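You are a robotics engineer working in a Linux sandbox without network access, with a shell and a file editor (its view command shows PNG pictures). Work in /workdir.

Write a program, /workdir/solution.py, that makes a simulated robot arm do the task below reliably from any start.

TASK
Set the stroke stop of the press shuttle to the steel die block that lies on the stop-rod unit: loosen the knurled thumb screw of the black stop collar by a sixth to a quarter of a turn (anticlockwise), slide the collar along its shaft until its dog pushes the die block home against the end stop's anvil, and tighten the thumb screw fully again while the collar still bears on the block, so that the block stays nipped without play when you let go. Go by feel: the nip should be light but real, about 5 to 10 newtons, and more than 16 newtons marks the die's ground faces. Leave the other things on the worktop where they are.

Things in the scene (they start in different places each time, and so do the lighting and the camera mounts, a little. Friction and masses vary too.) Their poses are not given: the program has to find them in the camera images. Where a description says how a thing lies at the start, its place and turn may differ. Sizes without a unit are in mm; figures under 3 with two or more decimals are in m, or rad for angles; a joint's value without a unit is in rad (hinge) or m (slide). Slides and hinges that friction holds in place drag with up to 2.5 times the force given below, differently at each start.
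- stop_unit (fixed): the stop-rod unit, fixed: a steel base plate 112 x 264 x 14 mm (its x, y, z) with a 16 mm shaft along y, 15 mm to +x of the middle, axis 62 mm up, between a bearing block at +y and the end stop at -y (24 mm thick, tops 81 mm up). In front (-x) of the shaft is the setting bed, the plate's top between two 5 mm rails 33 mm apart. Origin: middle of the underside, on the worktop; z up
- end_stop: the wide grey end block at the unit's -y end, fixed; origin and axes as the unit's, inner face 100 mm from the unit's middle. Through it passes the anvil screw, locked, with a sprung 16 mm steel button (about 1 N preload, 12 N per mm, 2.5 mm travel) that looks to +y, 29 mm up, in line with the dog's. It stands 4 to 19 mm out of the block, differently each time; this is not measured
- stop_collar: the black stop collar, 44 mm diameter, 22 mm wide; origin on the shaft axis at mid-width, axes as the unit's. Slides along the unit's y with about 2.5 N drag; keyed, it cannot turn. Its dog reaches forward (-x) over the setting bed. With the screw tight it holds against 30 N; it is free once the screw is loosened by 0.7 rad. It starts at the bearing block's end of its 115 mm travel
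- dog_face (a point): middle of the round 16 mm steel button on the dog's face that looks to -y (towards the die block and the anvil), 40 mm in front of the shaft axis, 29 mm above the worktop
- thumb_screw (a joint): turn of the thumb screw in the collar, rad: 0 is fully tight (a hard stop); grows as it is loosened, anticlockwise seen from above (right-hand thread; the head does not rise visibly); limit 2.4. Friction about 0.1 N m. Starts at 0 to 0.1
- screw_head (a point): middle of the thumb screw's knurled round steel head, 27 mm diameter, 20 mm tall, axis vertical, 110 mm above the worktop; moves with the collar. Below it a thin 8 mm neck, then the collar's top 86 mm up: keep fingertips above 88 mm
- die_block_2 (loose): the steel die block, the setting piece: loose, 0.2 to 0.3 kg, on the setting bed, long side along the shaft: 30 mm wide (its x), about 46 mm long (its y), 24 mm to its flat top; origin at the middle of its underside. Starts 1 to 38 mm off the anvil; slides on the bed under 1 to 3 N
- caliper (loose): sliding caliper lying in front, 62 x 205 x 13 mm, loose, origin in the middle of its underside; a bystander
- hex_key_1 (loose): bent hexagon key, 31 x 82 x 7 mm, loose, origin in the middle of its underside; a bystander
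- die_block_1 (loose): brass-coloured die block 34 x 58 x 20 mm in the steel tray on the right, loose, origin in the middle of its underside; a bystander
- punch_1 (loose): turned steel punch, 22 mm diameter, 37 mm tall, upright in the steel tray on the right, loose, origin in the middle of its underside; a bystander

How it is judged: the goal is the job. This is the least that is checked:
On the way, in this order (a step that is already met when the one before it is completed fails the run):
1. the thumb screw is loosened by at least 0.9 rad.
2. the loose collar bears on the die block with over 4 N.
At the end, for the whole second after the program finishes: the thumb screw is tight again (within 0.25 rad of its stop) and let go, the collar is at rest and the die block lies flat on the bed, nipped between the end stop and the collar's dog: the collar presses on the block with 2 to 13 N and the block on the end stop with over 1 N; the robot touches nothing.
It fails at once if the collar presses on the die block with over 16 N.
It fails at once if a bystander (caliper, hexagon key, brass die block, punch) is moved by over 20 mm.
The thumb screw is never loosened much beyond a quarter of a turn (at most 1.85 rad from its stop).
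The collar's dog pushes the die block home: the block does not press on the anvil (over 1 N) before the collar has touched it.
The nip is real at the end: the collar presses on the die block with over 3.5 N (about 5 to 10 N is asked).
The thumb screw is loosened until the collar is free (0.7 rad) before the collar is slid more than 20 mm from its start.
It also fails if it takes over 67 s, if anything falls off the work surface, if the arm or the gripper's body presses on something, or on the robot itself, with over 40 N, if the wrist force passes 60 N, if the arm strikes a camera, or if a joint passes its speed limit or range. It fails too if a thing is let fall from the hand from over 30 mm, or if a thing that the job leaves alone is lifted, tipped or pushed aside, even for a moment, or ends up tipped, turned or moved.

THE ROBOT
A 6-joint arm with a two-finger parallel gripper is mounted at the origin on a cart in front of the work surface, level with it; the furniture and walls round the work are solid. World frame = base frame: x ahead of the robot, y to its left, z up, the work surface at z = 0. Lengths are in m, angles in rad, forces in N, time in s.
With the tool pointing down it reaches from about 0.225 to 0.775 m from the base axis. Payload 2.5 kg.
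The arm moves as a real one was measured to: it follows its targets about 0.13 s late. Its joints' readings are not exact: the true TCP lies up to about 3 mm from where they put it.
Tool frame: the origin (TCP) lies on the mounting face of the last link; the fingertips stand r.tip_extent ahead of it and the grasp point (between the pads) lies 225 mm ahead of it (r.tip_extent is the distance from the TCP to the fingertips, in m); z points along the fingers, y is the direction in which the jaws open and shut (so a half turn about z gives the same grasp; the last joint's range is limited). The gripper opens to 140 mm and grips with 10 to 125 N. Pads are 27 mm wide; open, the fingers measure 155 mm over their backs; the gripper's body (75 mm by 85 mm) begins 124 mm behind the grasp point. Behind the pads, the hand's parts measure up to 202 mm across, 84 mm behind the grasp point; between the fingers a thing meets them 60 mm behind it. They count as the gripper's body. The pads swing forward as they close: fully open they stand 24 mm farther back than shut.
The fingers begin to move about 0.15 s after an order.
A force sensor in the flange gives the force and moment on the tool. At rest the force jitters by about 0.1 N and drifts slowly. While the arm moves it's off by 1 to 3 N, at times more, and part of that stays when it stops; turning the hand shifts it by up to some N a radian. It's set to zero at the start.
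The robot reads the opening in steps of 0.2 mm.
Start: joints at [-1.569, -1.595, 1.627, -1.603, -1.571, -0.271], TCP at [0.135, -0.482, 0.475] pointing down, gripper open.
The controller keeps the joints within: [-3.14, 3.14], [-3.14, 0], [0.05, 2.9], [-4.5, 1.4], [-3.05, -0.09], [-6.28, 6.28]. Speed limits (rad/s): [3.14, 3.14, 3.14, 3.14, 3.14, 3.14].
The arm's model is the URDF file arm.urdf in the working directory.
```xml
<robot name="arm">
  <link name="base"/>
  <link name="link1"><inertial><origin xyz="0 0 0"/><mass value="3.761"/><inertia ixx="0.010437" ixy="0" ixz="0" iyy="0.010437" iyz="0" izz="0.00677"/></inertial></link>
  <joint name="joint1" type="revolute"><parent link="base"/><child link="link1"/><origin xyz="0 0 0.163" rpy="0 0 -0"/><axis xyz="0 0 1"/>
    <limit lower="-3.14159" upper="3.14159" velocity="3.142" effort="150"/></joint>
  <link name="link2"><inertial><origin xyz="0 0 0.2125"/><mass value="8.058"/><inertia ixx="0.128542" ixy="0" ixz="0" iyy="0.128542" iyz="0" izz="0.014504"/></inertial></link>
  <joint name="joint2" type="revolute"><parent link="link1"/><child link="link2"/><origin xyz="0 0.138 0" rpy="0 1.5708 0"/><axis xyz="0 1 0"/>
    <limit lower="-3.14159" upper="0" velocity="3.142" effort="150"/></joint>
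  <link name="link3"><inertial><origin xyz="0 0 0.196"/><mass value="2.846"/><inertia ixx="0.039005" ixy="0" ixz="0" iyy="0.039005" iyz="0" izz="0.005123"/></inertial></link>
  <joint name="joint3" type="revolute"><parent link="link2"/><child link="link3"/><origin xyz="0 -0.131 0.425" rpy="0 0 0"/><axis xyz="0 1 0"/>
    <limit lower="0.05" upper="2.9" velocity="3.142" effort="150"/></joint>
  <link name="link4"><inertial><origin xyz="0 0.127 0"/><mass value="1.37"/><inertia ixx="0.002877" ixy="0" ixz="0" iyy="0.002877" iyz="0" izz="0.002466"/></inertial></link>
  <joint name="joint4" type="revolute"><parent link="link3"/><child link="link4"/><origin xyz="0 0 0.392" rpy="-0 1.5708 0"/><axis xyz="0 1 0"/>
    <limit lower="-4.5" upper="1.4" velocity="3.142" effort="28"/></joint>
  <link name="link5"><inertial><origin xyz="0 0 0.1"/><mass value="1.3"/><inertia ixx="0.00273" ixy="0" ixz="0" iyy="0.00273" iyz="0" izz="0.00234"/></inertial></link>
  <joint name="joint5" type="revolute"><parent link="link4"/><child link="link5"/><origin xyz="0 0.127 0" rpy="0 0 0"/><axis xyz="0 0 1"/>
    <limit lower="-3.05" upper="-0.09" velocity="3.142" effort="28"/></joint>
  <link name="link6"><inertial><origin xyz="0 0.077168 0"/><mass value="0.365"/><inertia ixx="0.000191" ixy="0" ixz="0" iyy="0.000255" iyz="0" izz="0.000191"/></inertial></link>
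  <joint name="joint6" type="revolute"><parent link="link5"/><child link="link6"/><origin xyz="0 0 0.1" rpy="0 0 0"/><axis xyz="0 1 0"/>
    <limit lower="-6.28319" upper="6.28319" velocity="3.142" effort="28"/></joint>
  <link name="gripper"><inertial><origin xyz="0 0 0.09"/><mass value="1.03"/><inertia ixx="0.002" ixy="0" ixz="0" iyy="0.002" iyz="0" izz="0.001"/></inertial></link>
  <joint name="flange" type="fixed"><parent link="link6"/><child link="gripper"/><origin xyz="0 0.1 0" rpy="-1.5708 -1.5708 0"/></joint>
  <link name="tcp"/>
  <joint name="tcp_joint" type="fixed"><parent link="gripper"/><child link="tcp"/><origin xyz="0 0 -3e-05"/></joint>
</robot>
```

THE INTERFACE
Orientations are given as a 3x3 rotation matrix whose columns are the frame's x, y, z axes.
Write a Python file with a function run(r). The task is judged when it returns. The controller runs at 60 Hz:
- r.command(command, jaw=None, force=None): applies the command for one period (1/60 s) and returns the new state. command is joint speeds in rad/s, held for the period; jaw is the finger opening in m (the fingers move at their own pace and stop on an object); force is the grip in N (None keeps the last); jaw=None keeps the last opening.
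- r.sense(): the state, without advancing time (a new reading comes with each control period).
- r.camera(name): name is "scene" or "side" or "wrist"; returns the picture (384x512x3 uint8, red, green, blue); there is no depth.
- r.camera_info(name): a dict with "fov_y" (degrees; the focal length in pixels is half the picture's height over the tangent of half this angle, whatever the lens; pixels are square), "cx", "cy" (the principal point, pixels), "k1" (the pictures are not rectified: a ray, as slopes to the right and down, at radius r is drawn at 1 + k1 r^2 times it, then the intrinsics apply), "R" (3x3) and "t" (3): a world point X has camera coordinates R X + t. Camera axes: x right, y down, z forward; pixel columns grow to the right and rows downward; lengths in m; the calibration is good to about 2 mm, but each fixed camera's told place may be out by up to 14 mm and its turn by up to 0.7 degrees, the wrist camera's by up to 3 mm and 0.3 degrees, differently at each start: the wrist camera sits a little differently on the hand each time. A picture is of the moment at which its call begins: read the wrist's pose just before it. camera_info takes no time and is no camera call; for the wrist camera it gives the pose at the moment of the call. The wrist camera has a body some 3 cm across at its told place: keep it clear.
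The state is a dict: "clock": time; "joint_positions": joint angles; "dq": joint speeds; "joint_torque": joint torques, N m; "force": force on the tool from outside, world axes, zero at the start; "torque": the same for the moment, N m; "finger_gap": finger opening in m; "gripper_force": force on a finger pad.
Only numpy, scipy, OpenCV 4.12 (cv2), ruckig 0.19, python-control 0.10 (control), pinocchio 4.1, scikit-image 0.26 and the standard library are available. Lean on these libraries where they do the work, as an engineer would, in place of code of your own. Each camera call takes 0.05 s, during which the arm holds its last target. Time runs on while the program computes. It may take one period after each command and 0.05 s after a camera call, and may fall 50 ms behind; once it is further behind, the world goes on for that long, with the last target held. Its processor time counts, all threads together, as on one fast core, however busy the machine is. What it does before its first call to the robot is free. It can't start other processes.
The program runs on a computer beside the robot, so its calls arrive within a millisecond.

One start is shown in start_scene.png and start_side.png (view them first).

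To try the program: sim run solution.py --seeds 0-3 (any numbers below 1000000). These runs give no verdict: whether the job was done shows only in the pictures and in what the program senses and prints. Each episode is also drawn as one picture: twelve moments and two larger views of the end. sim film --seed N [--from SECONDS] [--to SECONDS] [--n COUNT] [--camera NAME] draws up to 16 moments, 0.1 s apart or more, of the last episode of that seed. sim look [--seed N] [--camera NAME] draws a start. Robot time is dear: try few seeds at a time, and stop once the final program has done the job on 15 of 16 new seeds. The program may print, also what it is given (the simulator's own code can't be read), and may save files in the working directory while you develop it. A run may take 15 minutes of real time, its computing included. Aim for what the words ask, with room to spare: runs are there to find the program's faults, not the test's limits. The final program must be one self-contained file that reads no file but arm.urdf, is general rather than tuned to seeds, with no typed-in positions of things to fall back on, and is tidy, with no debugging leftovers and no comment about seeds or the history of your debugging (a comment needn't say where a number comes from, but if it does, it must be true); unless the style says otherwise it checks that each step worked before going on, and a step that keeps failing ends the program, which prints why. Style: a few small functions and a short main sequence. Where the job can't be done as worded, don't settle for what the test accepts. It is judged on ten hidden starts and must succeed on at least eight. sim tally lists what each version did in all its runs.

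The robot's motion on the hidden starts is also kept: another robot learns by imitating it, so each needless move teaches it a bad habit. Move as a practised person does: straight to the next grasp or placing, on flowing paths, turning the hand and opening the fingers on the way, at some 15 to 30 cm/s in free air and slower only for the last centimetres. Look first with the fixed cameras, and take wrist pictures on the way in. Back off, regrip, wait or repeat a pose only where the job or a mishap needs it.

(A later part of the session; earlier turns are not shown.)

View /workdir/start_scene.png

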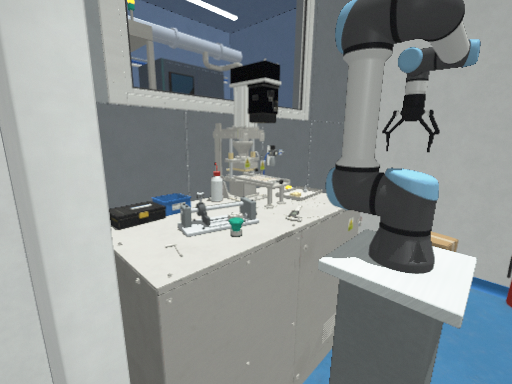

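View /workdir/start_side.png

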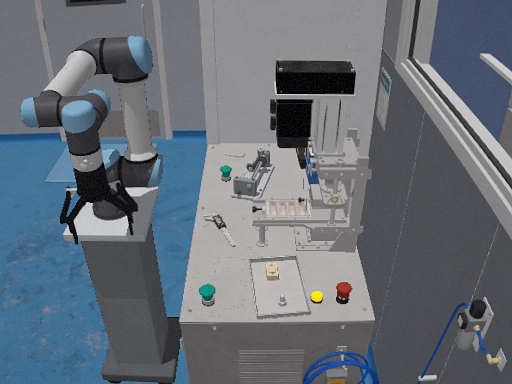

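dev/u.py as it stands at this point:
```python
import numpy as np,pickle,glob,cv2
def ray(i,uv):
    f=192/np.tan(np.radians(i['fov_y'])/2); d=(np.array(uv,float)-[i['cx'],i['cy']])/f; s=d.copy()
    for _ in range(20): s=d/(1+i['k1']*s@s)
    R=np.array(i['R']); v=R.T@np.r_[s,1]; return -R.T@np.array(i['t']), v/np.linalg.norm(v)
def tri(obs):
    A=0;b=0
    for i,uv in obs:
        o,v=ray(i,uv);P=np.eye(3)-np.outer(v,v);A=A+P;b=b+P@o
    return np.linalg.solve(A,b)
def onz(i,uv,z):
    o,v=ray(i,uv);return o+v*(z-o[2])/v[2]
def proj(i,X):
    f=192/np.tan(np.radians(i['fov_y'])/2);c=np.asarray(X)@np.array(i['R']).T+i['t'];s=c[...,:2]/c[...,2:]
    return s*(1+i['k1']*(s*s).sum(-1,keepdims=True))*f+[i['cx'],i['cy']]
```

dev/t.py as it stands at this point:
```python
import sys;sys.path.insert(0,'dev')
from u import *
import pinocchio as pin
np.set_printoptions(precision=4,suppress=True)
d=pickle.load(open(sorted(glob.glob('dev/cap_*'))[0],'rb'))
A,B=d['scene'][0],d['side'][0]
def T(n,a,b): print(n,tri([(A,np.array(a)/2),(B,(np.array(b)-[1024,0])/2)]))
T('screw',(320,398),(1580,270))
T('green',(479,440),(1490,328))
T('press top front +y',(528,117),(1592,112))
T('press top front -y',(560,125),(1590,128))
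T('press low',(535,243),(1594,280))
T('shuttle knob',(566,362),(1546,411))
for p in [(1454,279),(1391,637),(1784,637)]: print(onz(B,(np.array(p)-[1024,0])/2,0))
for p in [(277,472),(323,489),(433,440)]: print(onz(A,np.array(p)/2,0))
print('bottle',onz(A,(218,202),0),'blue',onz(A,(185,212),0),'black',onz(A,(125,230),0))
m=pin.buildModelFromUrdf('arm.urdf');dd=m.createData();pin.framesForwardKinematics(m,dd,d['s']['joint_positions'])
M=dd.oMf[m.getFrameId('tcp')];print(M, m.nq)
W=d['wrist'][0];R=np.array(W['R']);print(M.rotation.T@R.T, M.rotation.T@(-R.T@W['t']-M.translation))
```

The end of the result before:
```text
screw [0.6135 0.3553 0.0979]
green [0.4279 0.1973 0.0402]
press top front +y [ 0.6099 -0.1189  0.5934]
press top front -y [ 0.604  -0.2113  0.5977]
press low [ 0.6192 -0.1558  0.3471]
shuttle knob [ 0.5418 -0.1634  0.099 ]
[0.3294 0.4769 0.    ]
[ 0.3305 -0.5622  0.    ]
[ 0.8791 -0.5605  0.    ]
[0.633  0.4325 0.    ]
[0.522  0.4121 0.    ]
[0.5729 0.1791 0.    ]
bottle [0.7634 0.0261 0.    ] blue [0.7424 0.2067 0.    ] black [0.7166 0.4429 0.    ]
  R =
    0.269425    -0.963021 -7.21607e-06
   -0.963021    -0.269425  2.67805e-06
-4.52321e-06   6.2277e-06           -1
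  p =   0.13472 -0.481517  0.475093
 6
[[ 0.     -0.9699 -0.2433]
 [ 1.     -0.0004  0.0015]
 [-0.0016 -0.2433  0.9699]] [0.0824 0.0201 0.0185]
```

```bash
cd /workdir; cat > dev/ex1.py <<'E'
import numpy as np, pickle, time, pinocchio as pin
from ruckig import Ruckig, InputParameter, OutputParameter, Result
DT=1/60
m=pin.buildModelFromUrdf('arm.urdf');dd=m.createData();F=m.getFrameId('tcp')
def Rd(a): return np.array([[np.cos(a),np.sin(a),0],[np.sin(a),-np.cos(a),0],[0,0,-1]])
def fk(q):
    pin.framesForwardKinematics(m,dd,q);M=dd.oMf[F];return M.translation.copy(),M.rotation.copy()
def ik(q,p):
    for _ in range(3):
        x,R=fk(q);J=pin.computeFrameJacobian(m,dd,q,F,pin.LOCAL_WORLD_ALIGNED)
        q=q+np.linalg.solve(J,np.r_[p[:3]-x,pin.log3(Rd(p[3])@R.T)])
    return q
def run(r):
    d={'log':[],'w':[]}
    for n in ("scene","side"): d[n]=(r.camera_info(n), r.camera(n))
    S={'q':r.sense()['joint_positions'].copy()}
    x,R=fk(S['q']);S['p']=np.r_[x,np.arctan2(R[1,0],R[0,0])]
    def step(p,jaw=None):
        q=ik(S['q'],p);s=r.command((q-S['q'])/DT,jaw=jaw);S['q']=q;S['p']=np.array(p);d['log'].append((np.array(p),q,s))
    def go(p,v=.28,jaw=None,w=1.,wait=25):
        o=Ruckig(4,DT);i=InputParameter(4);u=OutputParameter(4)
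        i.current_position=S['p'];i.target_position=p;i.max_velocity=[v,v,v,w];i.max_acceleration=[.6,.6,.6,3];i.max_jerk=[4,4,4,20]
        while True:
            res=o.update(i,u);u.pass_to_input(i);step(np.array(u.new_position),jaw)
            if res!=Result.Working:break
        for _ in range(wait):step(S['p'])
    def pic(): d['w'].append((r.camera_info('wrist'),r.sense(),r.camera('wrist')))
    a=np.radians(-139)
    go([.52,.25,.52,a],jaw=.06);pic()
    go([.56,.31,.42,a]);pic()
    go([.56,.31,.42,a+1.3],w=.8,wait=40);pic()
    go([.56,.27,.42,a+1.3],v=.04,wait=0)
    go([.56,.262,.42,a+1.3],v=.003,wait=40)
    go([.56,.262,.42,a],w=.6,wait=40,jaw=.027);pic()
    pickle.dump(d,open(f"dev/ex1_{time.time_ns()}.pkl","wb"))
E
sim run dev/ex1.py --seeds 0-1; cat > dev/t.py <<'E'
import sys;sys.path.insert(0,'dev')
from u import *
rows=[]
for f in sorted(glob.glob('dev/ex1_*')):
    d=pickle.load(open(f,'rb'));rows.append(np.hstack([w[2][...,::-1] for w in d['w']]))
cv2.imwrite('dev/w.png',np.vstack(rows))
E
python dev/t.py; python -c "import matplotlib"
```

View /workdir/dev/w.png

```text
seed 0: ran (17.17 s)
  peaks (forces smoothed over 0.04 s; joint_speed as a share of its limit): {'wrist_N': 1.1, 'joint_speed': 0.42}
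seed 1: ran (17.17 s)
  peaks (forces smoothed over 0.04 s; joint_speed as a share of its limit): {'wrist_N': 1.1, 'joint_speed': 0.42}
seed 0 drawn, picture: /workdir/pics/film_4_0.png
seed 1 drawn, picture: /workdir/pics/film_4_1.png
2 run
```

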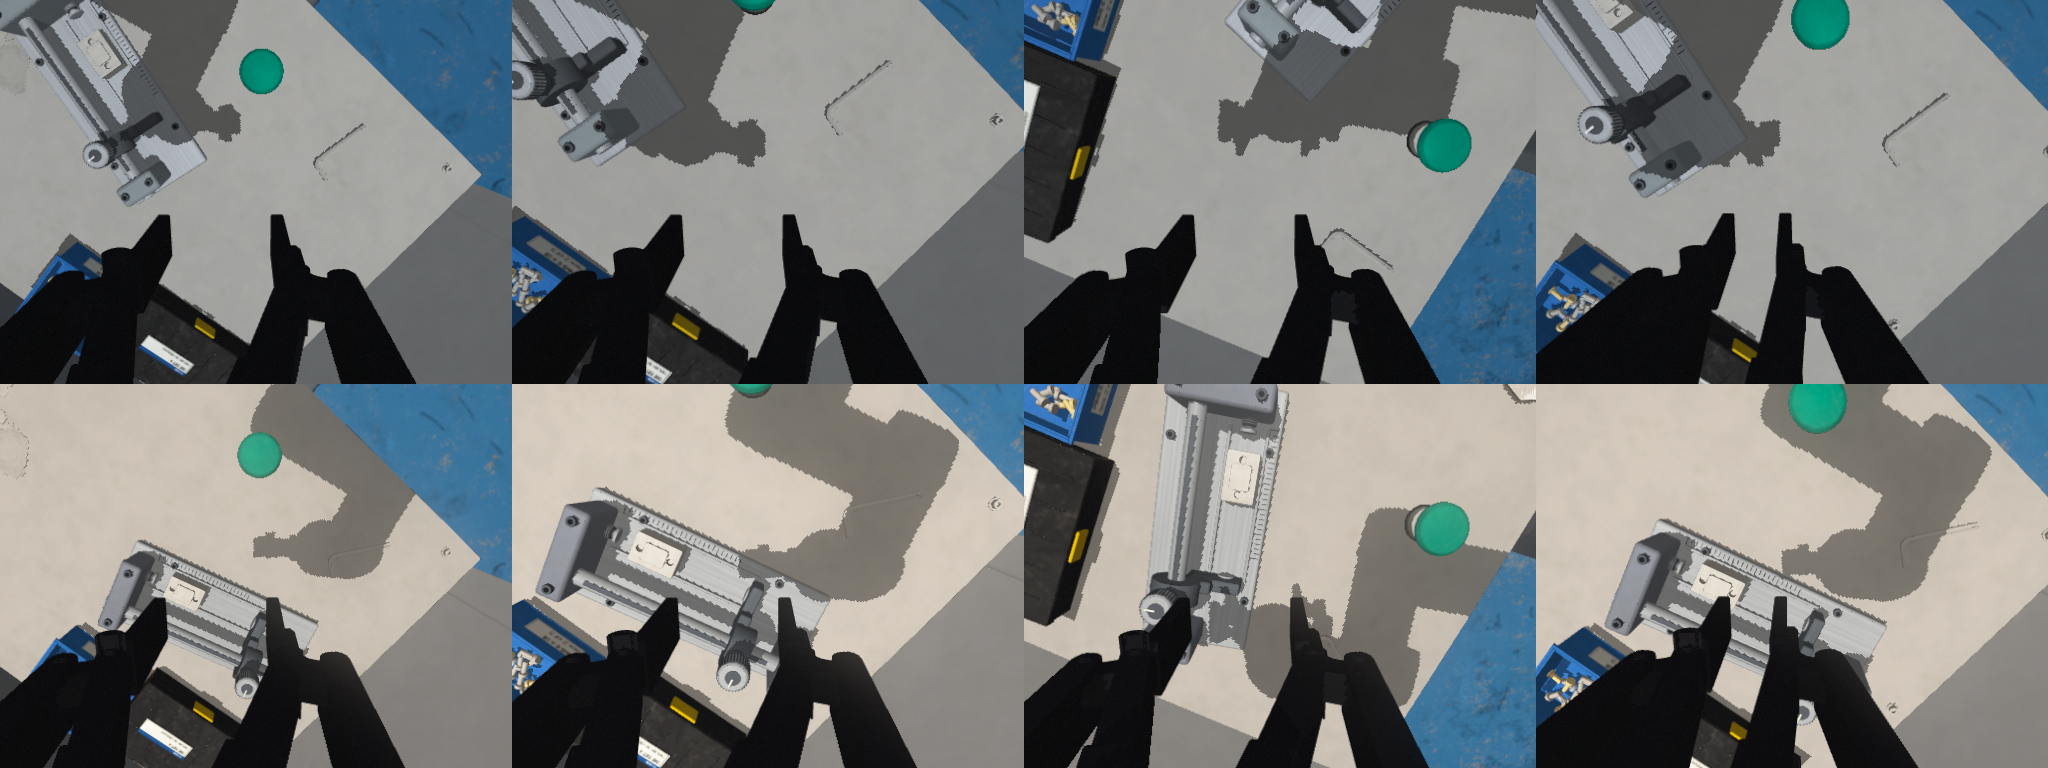

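```bash
cd /workdir; cat > dev/t.py <<'E'
import sys;sys.path.insert(0,'dev')
from u import *
import matplotlib; matplotlib.use('Agg'); import matplotlib.pyplot as P
from ex1 import fk
fig,ax=P.subplots(4,2,figsize=(20,13));D=[]
for k,f in enumerate(sorted(glob.glob('dev/ex1_*'))):
    d=pickle.load(open(f,'rb'));L=d['log'];D.append(d)
    t=[l[2]['clock'] for l in L]
    ax[0,k].plot(t,[l[2]['force'] for l in L]);ax[1,k].plot(t,[l[2]['torque'] for l in L]);ax[2,k].plot(t,[l[2]['dq'] for l in L])
    ax[3,k].plot(t,[1e3*(fk(l[2]['joint_positions'])[0]-l[0][:3]) for l in L]);ax[3,k].set_ylim(-2,2)
for a in ax.flat:a.grid()
P.tight_layout();P.savefig('dev/p.png')
z=lambda im,x,y,w,h:cv2.resize(im[y:y+h,x:x+w,::-1],None,fx=4,fy=4,interpolation=cv2.INTER_CUBIC)
cv2.imwrite('dev/w.png',np.vstack([np.hstack([z(D[0]['w'][0][2],0,0,240,220),z(D[1]['w'][2][2],80,0,240,220)]),np.hstack([z(D[1]['w'][1][2],10,90,330,220),z(D[0]['w'][3][2],20,40,150,220)])]))
E
python dev/t.py
```

View /workdir/dev/p.png

View /workdir/dev/w.png

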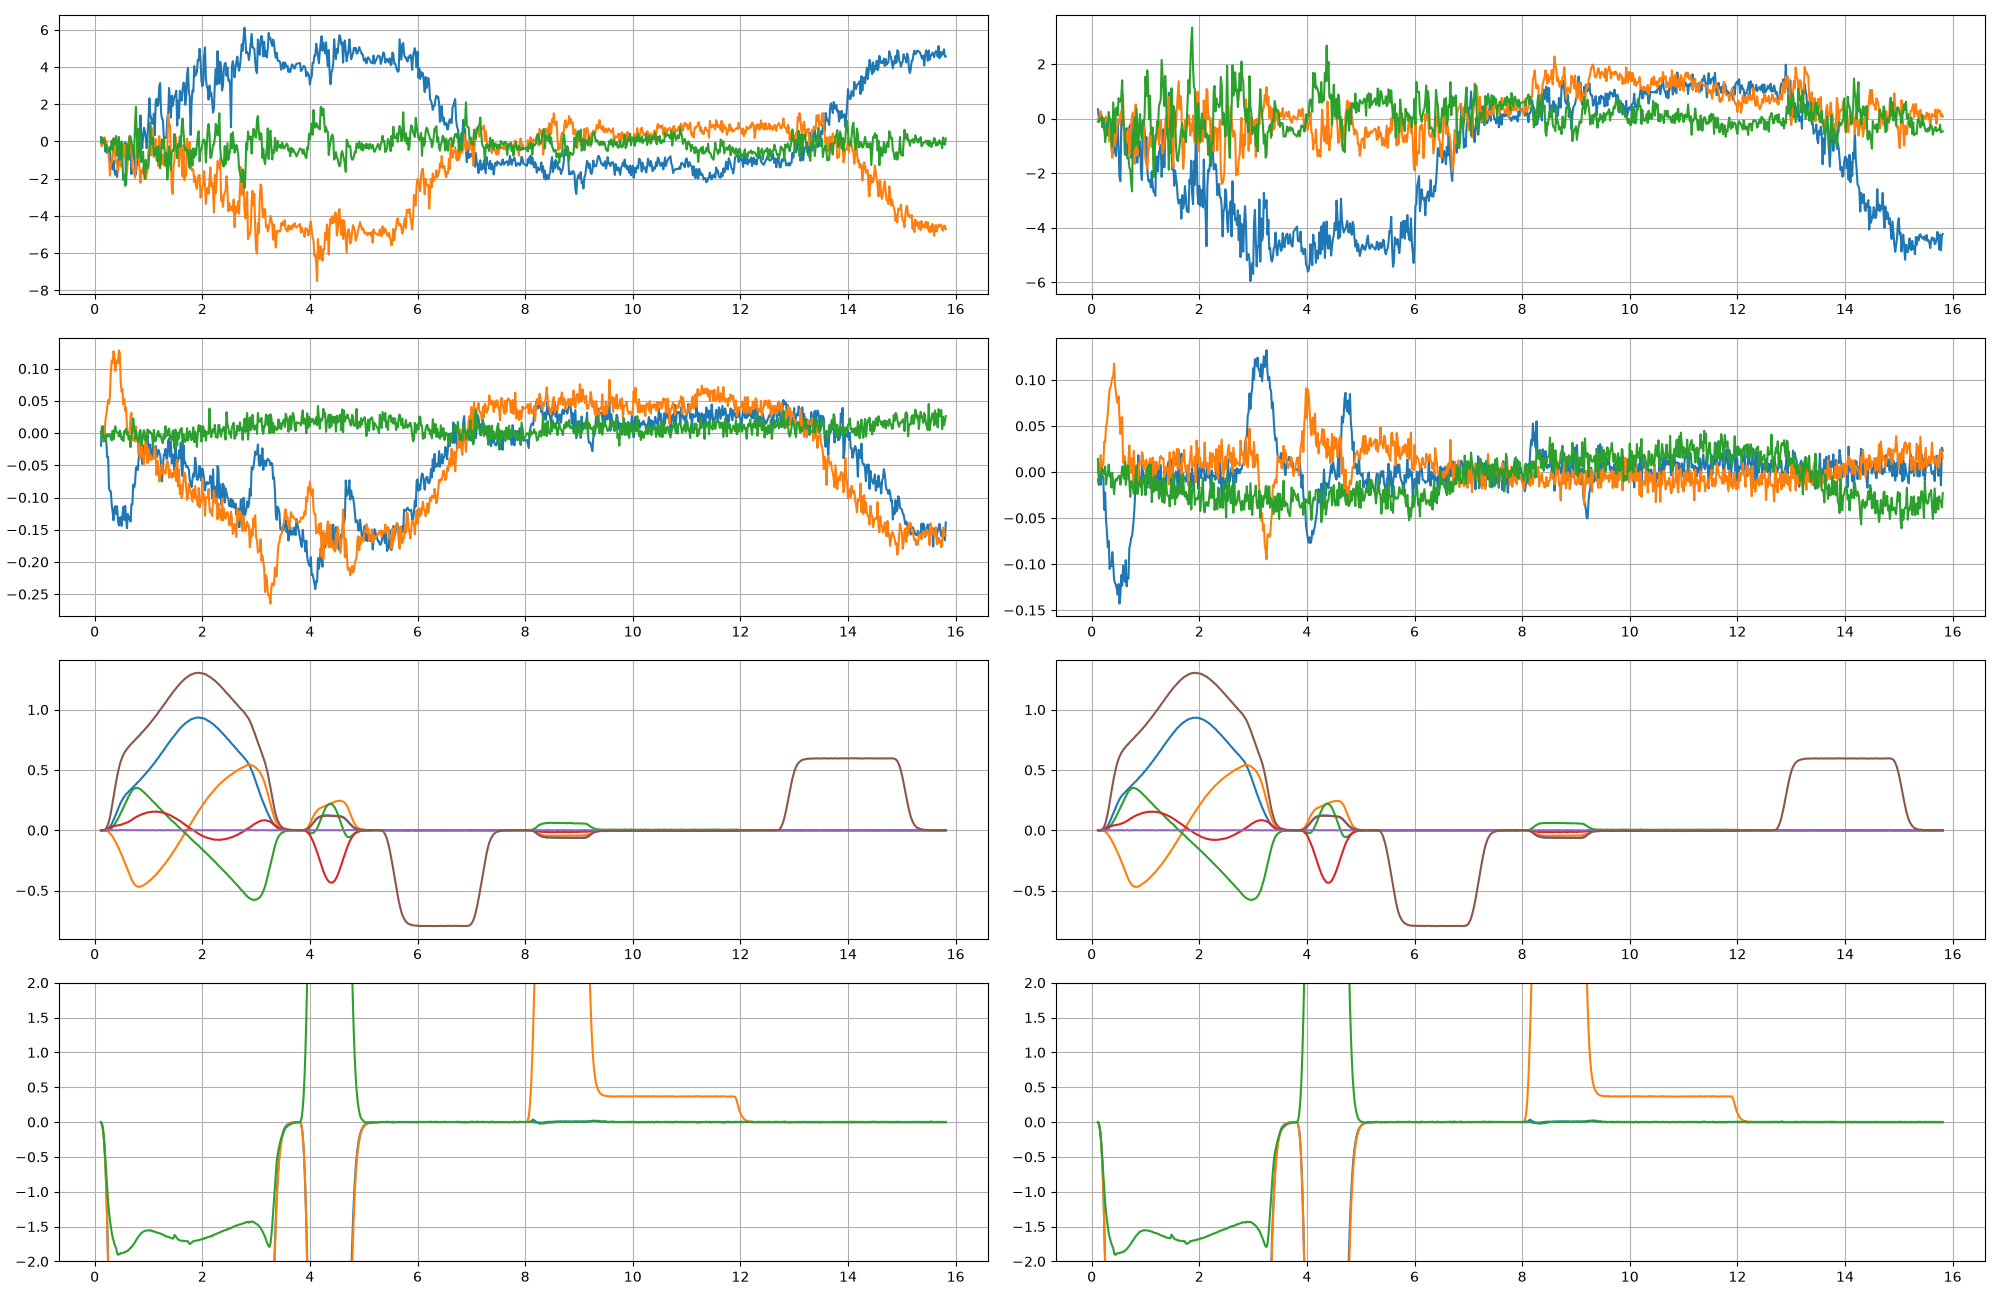

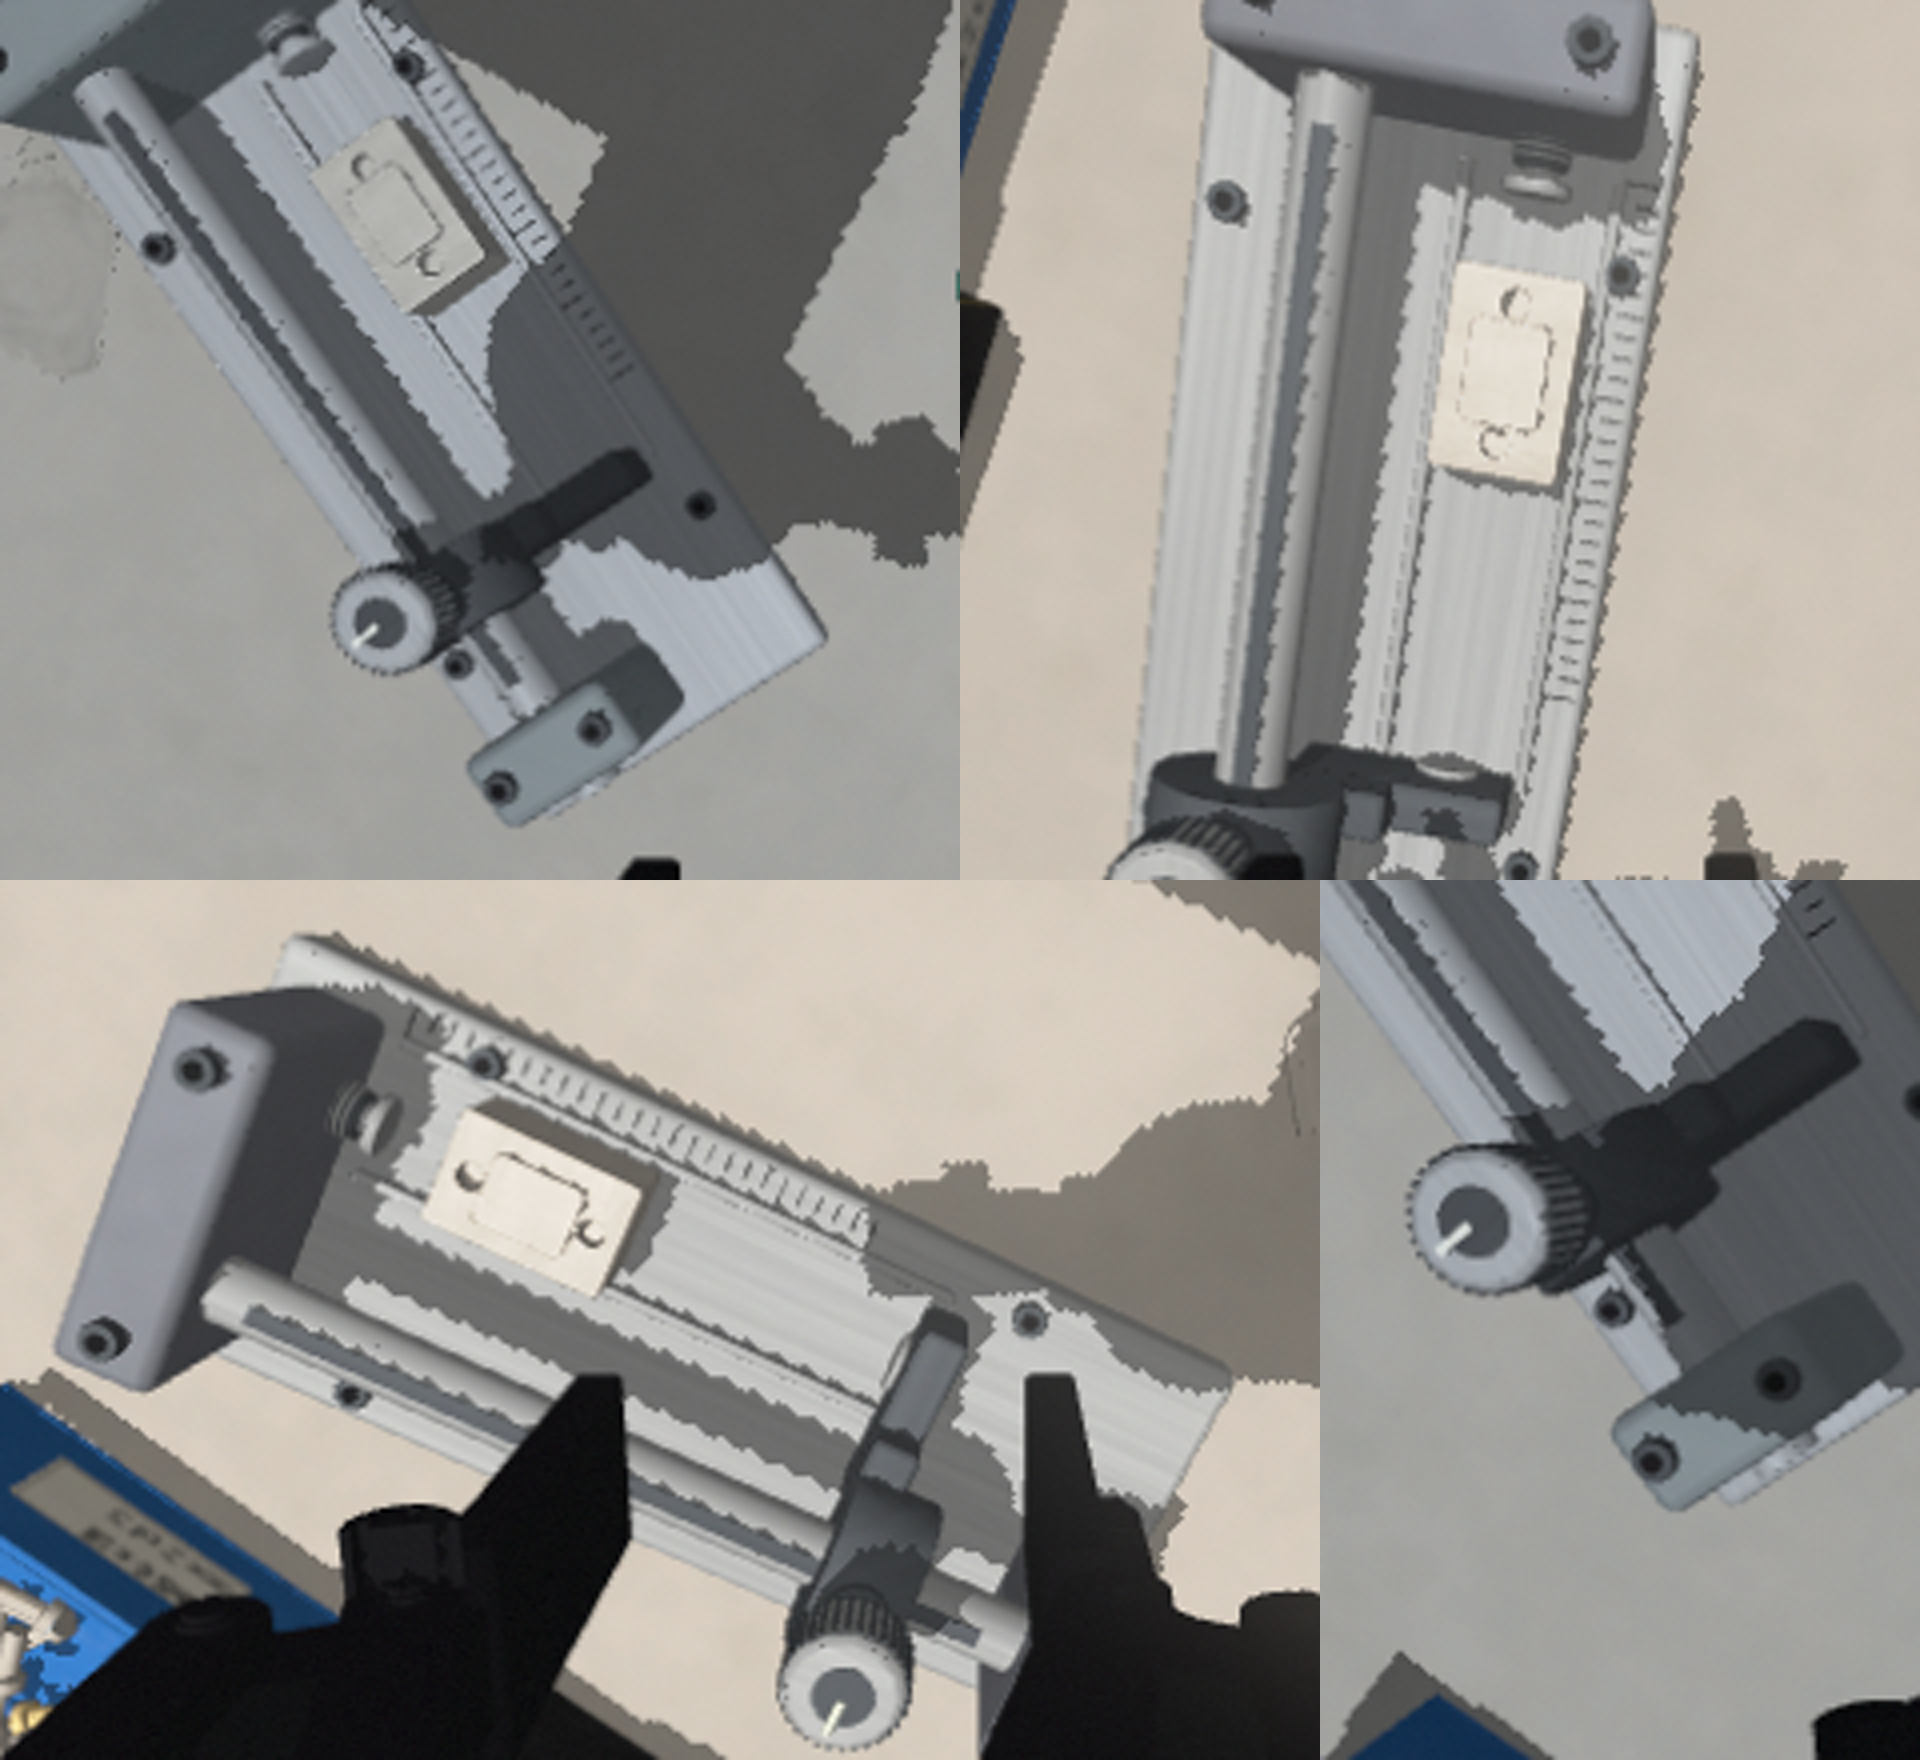

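```bash
cd /workdir; cat > dev/t.py <<'E'
import sys;sys.path.insert(0,'dev')
from u import *
np.set_printoptions(precision=4,suppress=True)
D=[pickle.load(open(f,'rb')) for f in sorted(glob.glob('dev/ex1_*'))]
def ref(im,uv,s):
    g=np.log(cv2.cvtColor(im,cv2.COLOR_RGB2GRAY).astype('f4')+5)
    b=cv2.GaussianBlur(g,(0,0),s*1.6)-cv2.GaussianBlur(g,(0,0),s)
    P=cv2.resize(cv2.getRectSubPix(b,(9,9),tuple(map(float,uv))),None,fx=20,fy=20,interpolation=cv2.INTER_CUBIC)
    y,x=np.unravel_index(P.argmax(),P.shape);return np.array(uv)+(np.array([x,y])+.5)/20-4.5
def T(d,n,obs,s=2):
    o=[(d['w'][k][0],ref(d['w'][k][2],uv,s)) for k,uv in obs];X=tri(o);print(n,X,[np.round(proj(i,X)-uv,1) for i,uv in o]);return X
d=D[1];L={}
L['e1']=T(d,'end front',[(0,(130,176)),(1,(60,137)),(2,(237,10)),(3,(107,167))])
L['e2']=T(d,'end back',[(0,(109,229)),(1,(34,205)),(3,(82,233))])
L['p1']=T(d,'plate f -y',[(0,(175,181)),(1,(132,136)),(2,(245,69)),(3,(164,163))])
L['p2']=T(d,'plate b -y',[(1,(97,218)),(2,(146,50))])
L['p3']=T(d,'plate f +y',[(1,(267,200)),(2,(220,217)),(3,(301,229))])
L['h']=T(d,'head',[(0,(245,304)),(1,(221,294)),(2,(131,225))],5)
v=L['p3']-L['p1'];a=np.arctan2(-v[0],v[1]);print(np.degrees(a))
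R=np.array([[np.cos(a),-np.sin(a),0],[np.sin(a),np.cos(a),0],[0,0,1]])
for k in L:print(k,R.T@(L[k]-L['h']*[1,1,0]))
def top(d,k,R,h,box):
    xs=np.arange(-.09,.06,.00025);ys=np.arange(-.21,.09,.00025);out=[]
    for z in (0.014,.038,.081):
        X=np.stack(np.broadcast_arrays(xs[:,None],ys[None],z),-1)@R.T+h*[1,1,0];uv=proj(d['w'][k][0],X).astype('f4')
        im=cv2.remap(d['w'][k][2],uv[...,0],uv[...,1],cv2.INTER_CUBIC)[...,::-1].copy()
        for y in range(-200,90,20): cv2.putText(im,str(y),((y+210)*4-10,20),0,.4,(0,0,255));cv2.line(im,((y+210)*4,25),((y+210)*4,40),(0,0,255))
        out.append(im)
    return np.vstack(out)
A=top(d,1,R,L['h'],0)
d=D[0];M={}
M['p1']=T(d,'plate f -y',[(0,(102,16))]*1+[(0,(102,16))]) if 0 else onz(d['w'][0][0],ref(d['w'][0][2],(102,16),2),L['p1'][2])
M['p2']=onz(d['w'][0][0],ref(d['w'][0][2],(39,62),2),L['p1'][2])
M['p3']=T(d,'plate f +y',[(0,(175,126)),(1,(131,60)),(2,(321,51)),(3,(171,95))])
M['p4']=T(d,'plate b +y',[(0,(114,166)),(1,(48,114)),(3,(92,147))])
M['b1']=T(d,'bear f',[(0,(148,182)),(1,(87,126)),(2,(260,41)),(3,(134,165))])
M['b2']=T(d,'bear b',[(0,(124,197)),(1,(57,147)),(2,(229,6)),(3,(104,185))])
M['h']=T(d,'head',[(0,(95,155)),(1,(11,81)),(3,(58,126))],5)
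v=M['p3']-M['p1'];a=np.arctan2(-v[0],v[1]);print(np.degrees(a))
R=np.array([[np.cos(a),-np.sin(a),0],[np.sin(a),np.cos(a),0],[0,0,1]])
for k in M:print(k,R.T@(M[k]-M['h']*[1,1,0]))
cv2.imwrite('dev/w.png',np.hstack([A,top(d,0,R,M['h'],0)]))
E
python dev/t.py
```

View /workdir/dev/w.png

```text
end front [0.6169 0.1691 0.0684] [array([-1. ,  8.1]), array([ 6.2, -4.6]), array([ 2.7, -4.6]), array([-1.1, -2.7])]
end back [0.679  0.1853 0.0751] [array([1.3, 8.6]), array([ 2.7, -6.6]), array([-4.1, -4.7])]
plate f -y [0.5939 0.2075 0.0234] [array([0.2, 0.7]), array([0.5, 0.3]), array([ 1.2, -2.3]), array([1. , 0.4])]
plate b -y [0.6826 0.2331 0.0297] [array([0.4, 1. ]), array([ 0.9, -0.7])]
plate f +y [0.5548 0.3515 0.0264] [array([0.2, 0.4]), array([ 0.8, -1.2]), array([0.7, 0.7])]
head [0.6223 0.3531 0.1184] [array([3.9, 4.6]), array([-2.5, -1.5]), array([ 3.7, -4.5])]
15.191951579685298
e1 [-0.0535 -0.1762  0.0684]
e2 [ 0.0107 -0.1768  0.0751]
p1 [-0.0656 -0.1331  0.0234]
p2 [ 0.0268 -0.1316  0.0297]
p3 [-0.0656  0.0161  0.0264]
h [0.     0.     0.1184]
plate f +y [0.537  0.165  0.0275] [array([0.2, 0.3]), array([ 0. , -0.3]), array([-0.1, -0.2]), array([-0. , -0.2])]
plate b +y [0.6279 0.137  0.0232] [array([-0.,  0.]), array([-0.1,  0.1]), array([ 0.2, -0.1])]
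bear f [0.5909 0.1871 0.0941] [array([0.5, 0.5]), array([-0.3, -0.4]), array([-0.2, -0.7]), array([ 0.2, -0.2])]
bear b [0.6213 0.1778 0.0941] [array([0.3, 0.5]), array([-0.1, -0.4]), array([-0.1, -0.6]), array([ 0.3, -0.3])]
head [0.5969 0.1282 0.112 ] [array([ 0.7, -1.1]), array([-1.5,  1.1]), array([0.4, 0.3])]
-16.554910686957633
p1 [-0.0678 -0.1328  0.0234]
p2 [ 0.0262 -0.1331  0.0234]
p3 [-0.0678  0.0182  0.0275]
p4 [0.0272 0.0172 0.0232]
b1 [-0.0226  0.0547  0.0941]
b2 [0.0092 0.0545 0.0941]
h [0.    0.    0.112]
```

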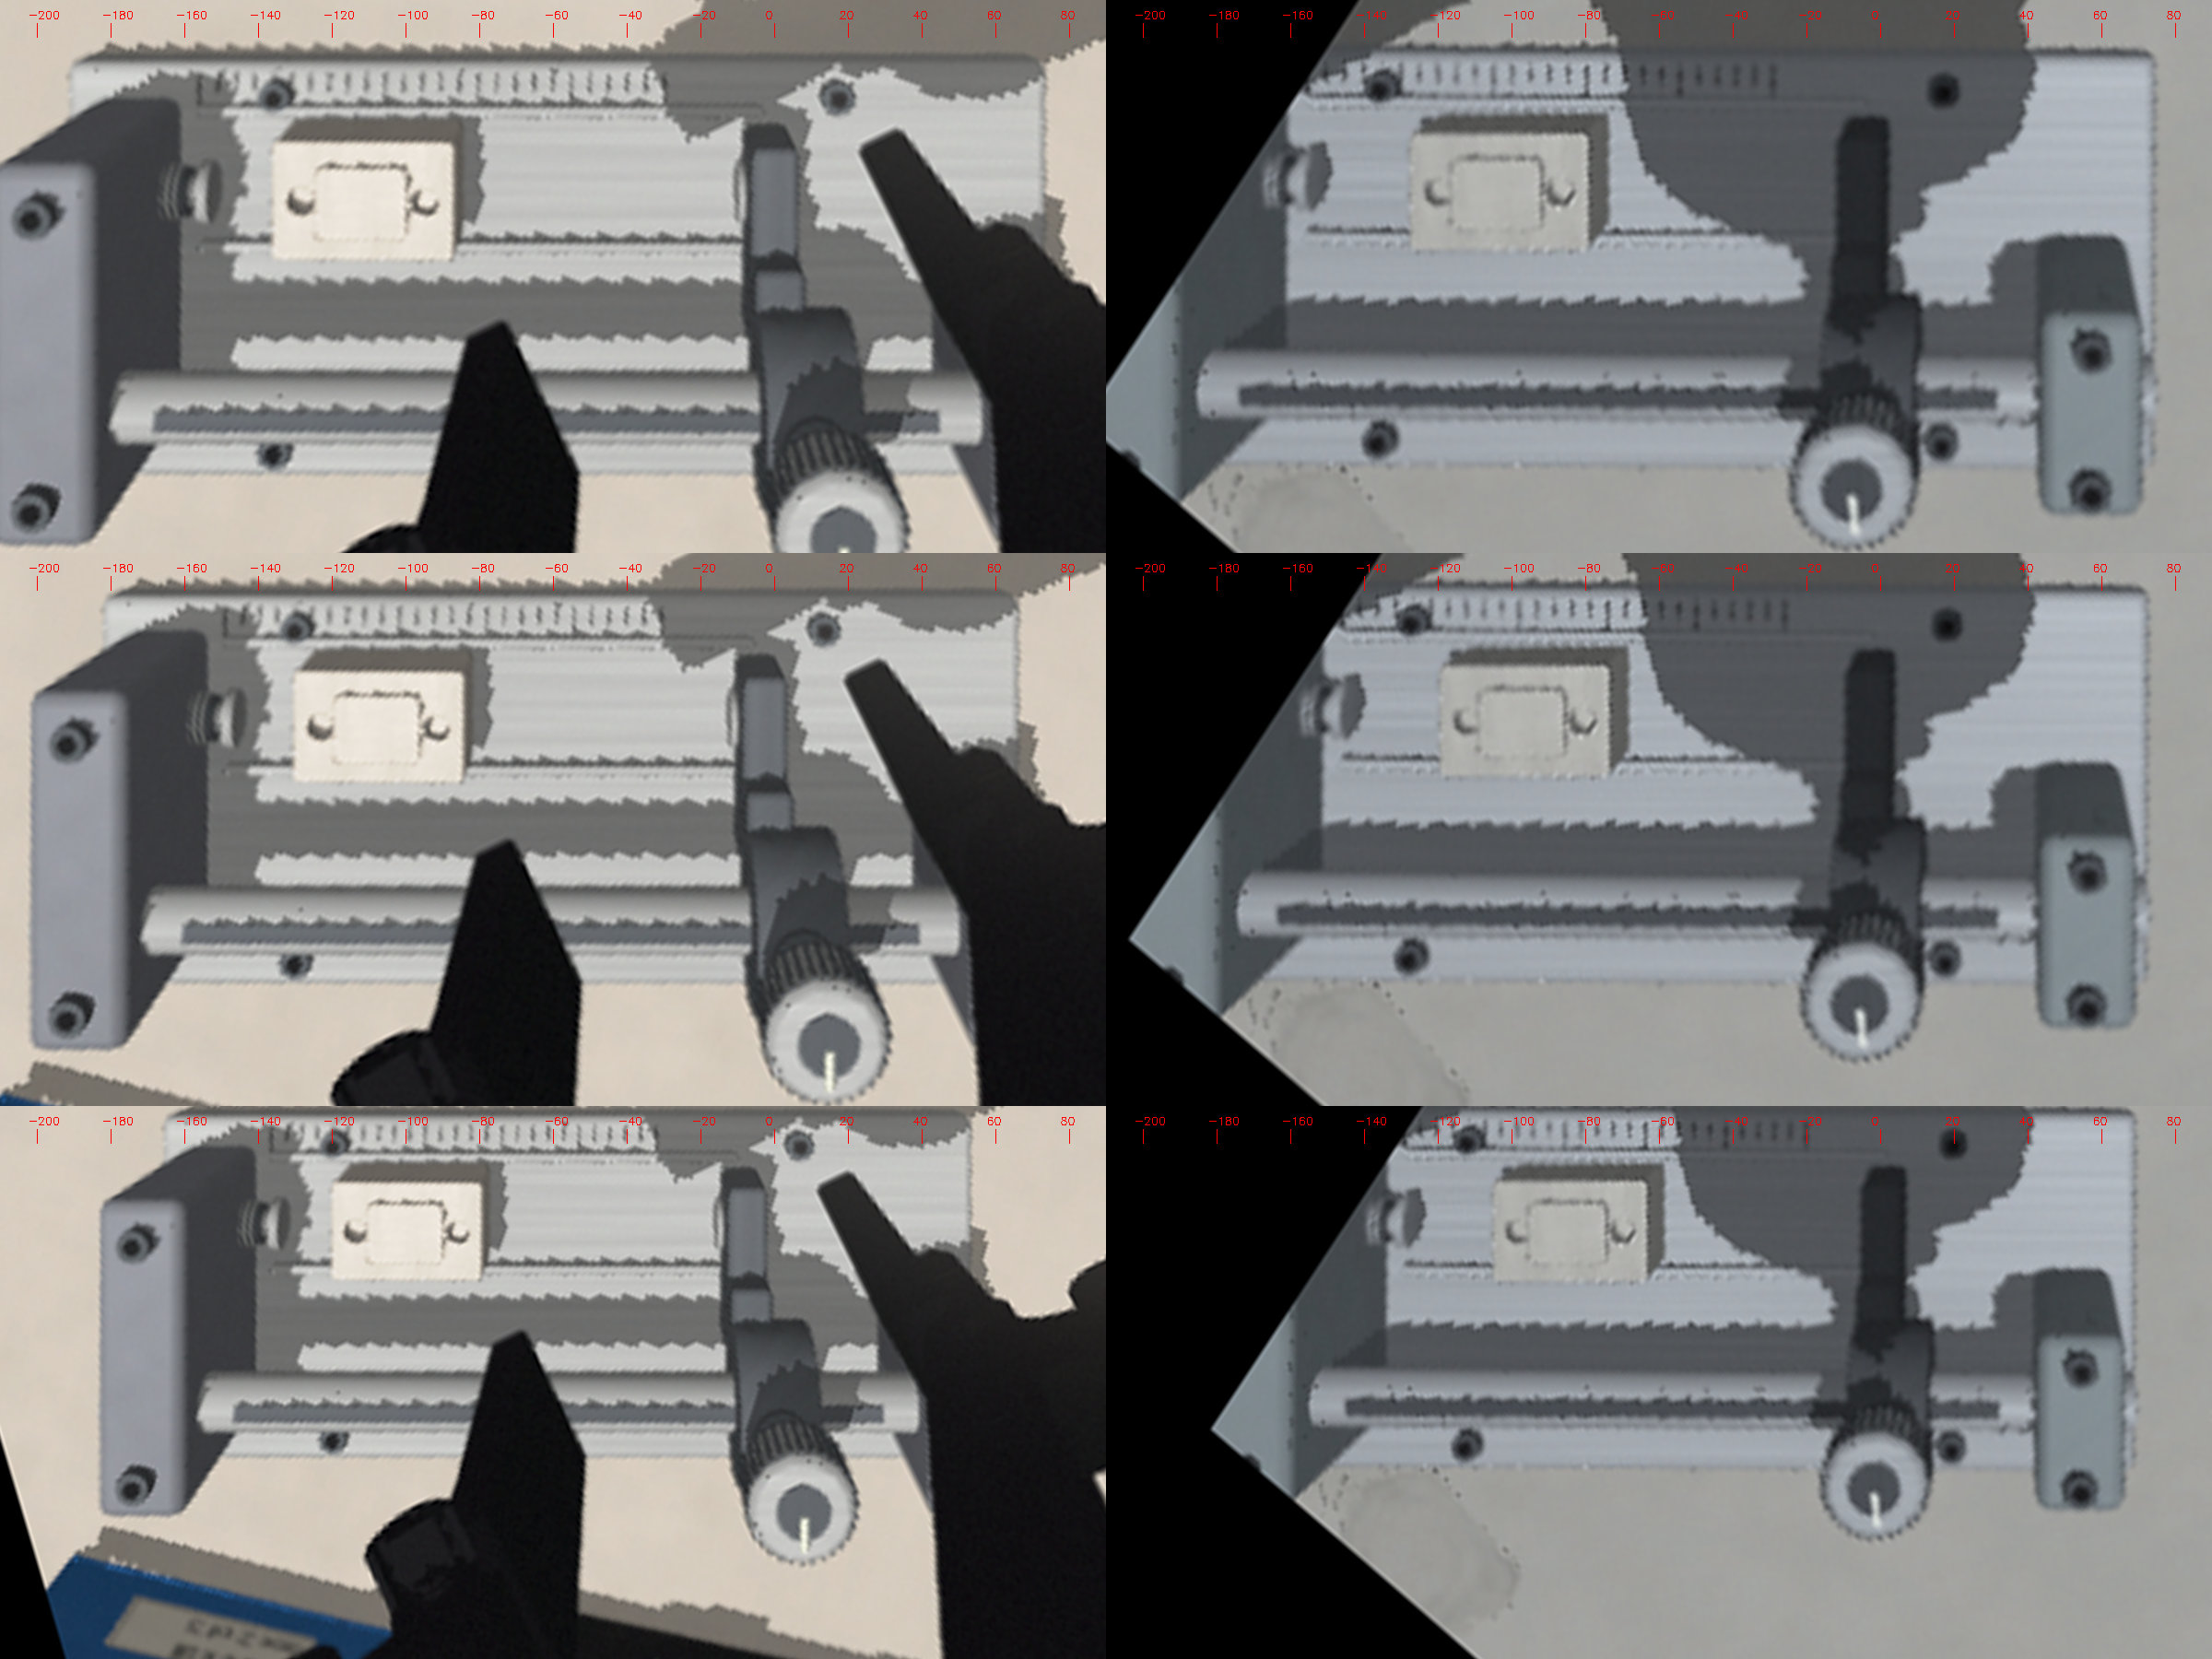

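```bash
cd /workdir; cat > dev/t.py <<'E'
import sys;sys.path.insert(0,'dev')
from u import *
from scipy.optimize import least_squares
from scipy.spatial.transform import Rotation as Ro
np.set_printoptions(precision=4,suppress=True)
D=[pickle.load(open(f,'rb')) for f in sorted(glob.glob('dev/ex1_*'))]
def ref(im,uv,s):
    g=np.log(cv2.cvtColor(im,cv2.COLOR_RGB2GRAY).astype('f4')+5)
    b=cv2.GaussianBlur(g,(0,0),s*1.6)-cv2.GaussianBlur(g,(0,0),s)
    P=cv2.resize(cv2.getRectSubPix(b,(9,9),tuple(map(float,uv))),None,fx=20,fy=20,interpolation=cv2.INTER_CUBIC)
    y,x=np.unravel_index(P.argmax(),P.shape);return np.array(uv)+(np.array([x,y])+.5)/20-4.5
O={1:dict(e1=[(0,(130,176)),(1,(60,137)),(2,(237,10)),(3,(107,167))],e2=[(0,(109,229)),(1,(34,205)),(3,(82,233))],p1=[(0,(175,181)),(1,(132,136)),(2,(245,69)),(3,(164,163))],p2=[(1,(97,218)),(2,(146,50))],p3=[(1,(267,200)),(2,(220,217)),(3,(301,229))],h=[(0,(245,304)),(1,(221,294)),(2,(131,225))]),
0:dict(p1=[(0,(102,16))],p2=[(0,(39,62))],p3=[(0,(175,126)),(1,(131,60)),(2,(321,51)),(3,(171,95))],p4=[(0,(114,166)),(1,(48,114)),(3,(92,147))],b1=[(0,(148,182)),(1,(87,126)),(2,(260,41)),(3,(134,165))],b2=[(0,(124,197)),(1,(57,147)),(2,(229,6)),(3,(104,185))],h=[(0,(95,155)),(1,(11,81)),(3,(58,126))])}
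obs=[(e,n,k,ref(D[e]['w'][k][2],uv,3.5 if n=='h' else 1.5)) for e in O for n in O[e] for k,uv in O[e][n]]
def res(p):
    px,py,pz,e1,e2,ey,ez,b1,b2,by,hx,hy0,hy1=p[:13];out=[]
    for e,n,k,uv in obs:
        X=dict(p1=(-px,-py,pz),p2=(px,-py,pz),p3=(-px,py,pz),p4=(px,py,pz),e1=(e1,ey,ez),e2=(e2,ey,ez),b1=(b1,by,ez),b2=(b2,by,ez),h=(hx,(hy0,hy1)[e],.12))[n]
        q=p[13+9*e:22+9*e];X=Ro.from_rotvec([0,0,q[2]]).apply(X)+[q[0],q[1],0]
        i=dict(D[e]['w'][k][0]);dR=Ro.from_rotvec(q[3:6]).as_matrix();i['R']=dR@i['R'];i['t']=dR@i['t']+q[6:9]
        out+=list(proj(i,X)-uv)
    for e in (0,1):out+=list(p[16+9*e:19+9*e]/.01)+list(p[19+9*e:22+9*e]/.005)
    return np.array(out)
s=least_squares(res,[.047,.076,.02,-.035,.03,-.112,.087,0,.03,.112,.015,.06,.06,.56,.07,-.29]+[0]*6+[.62,.29,.26]+[0]*6,loss='soft_l1',f_scale=.5)
print(s.x[:13],s.x[13:].reshape(2,9),s.fun.round(1))
C=[pickle.load(open(f,'rb')) for f in sorted(glob.glob('dev/cap_*'))]
cv2.imwrite('dev/w.png',np.vstack([np.hstack([cv2.resize(c['wrist'][1][210:290,x:x+80,::-1],None,fx=8,fy=8,interpolation=0) for x in (40,310)]) for c in C]))
E
python dev/t.py
```

View /workdir/dev/w.png

```text
[ 0.047   0.0749  0.0273 -0.0369  0.0253 -0.1121  0.093  -0.0008  0.0315
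  0.1119  0.0172  0.0594  0.0603] [[ 0.5602  0.0783 -0.2919  0.0007 -0.0031  0.002   0.001   0.0008  0.0036]
 [ 0.6184  0.2929  0.2577  0.003  -0.0007 -0.0043 -0.002   0.0005  0.0028]] [-0.6 12.9  0.4 -1.1  1.3  0.  -3.8  2.8  2.5 12.2  0.9 -2.9 -4.   0.3
 -0.   0.1  0.1 -0.1 -0.2  0.   0.3  0.3 -0.3 -0.1 -0.1 -0.5 -0.1  0.2
 -1.  -0.   0.2 -0.   1.7 -1.3 -0.4 -0.4  0.1  0.3 -0.   0.2  0.1  0.1
 -0.2 -0.1  0.6  0.   0.2  0.6  0.1 -0.1 -0.2 -0.2 -0.4 -0.1  0.4 -0.3
 -0.1 -0.   0.3  0.  -0.  -0.3 -0.1 -0.3 -0.   0.1  0.3  0.1 -0.2 -0.
  0.  -0.1  0.8  0.3 -0.7  0.5 -0.7 -0.2  0.1 -0.3  0.2  0.2  0.2  0.7
  0.3 -0.1 -0.4 -0.4  0.1  0.6]
```

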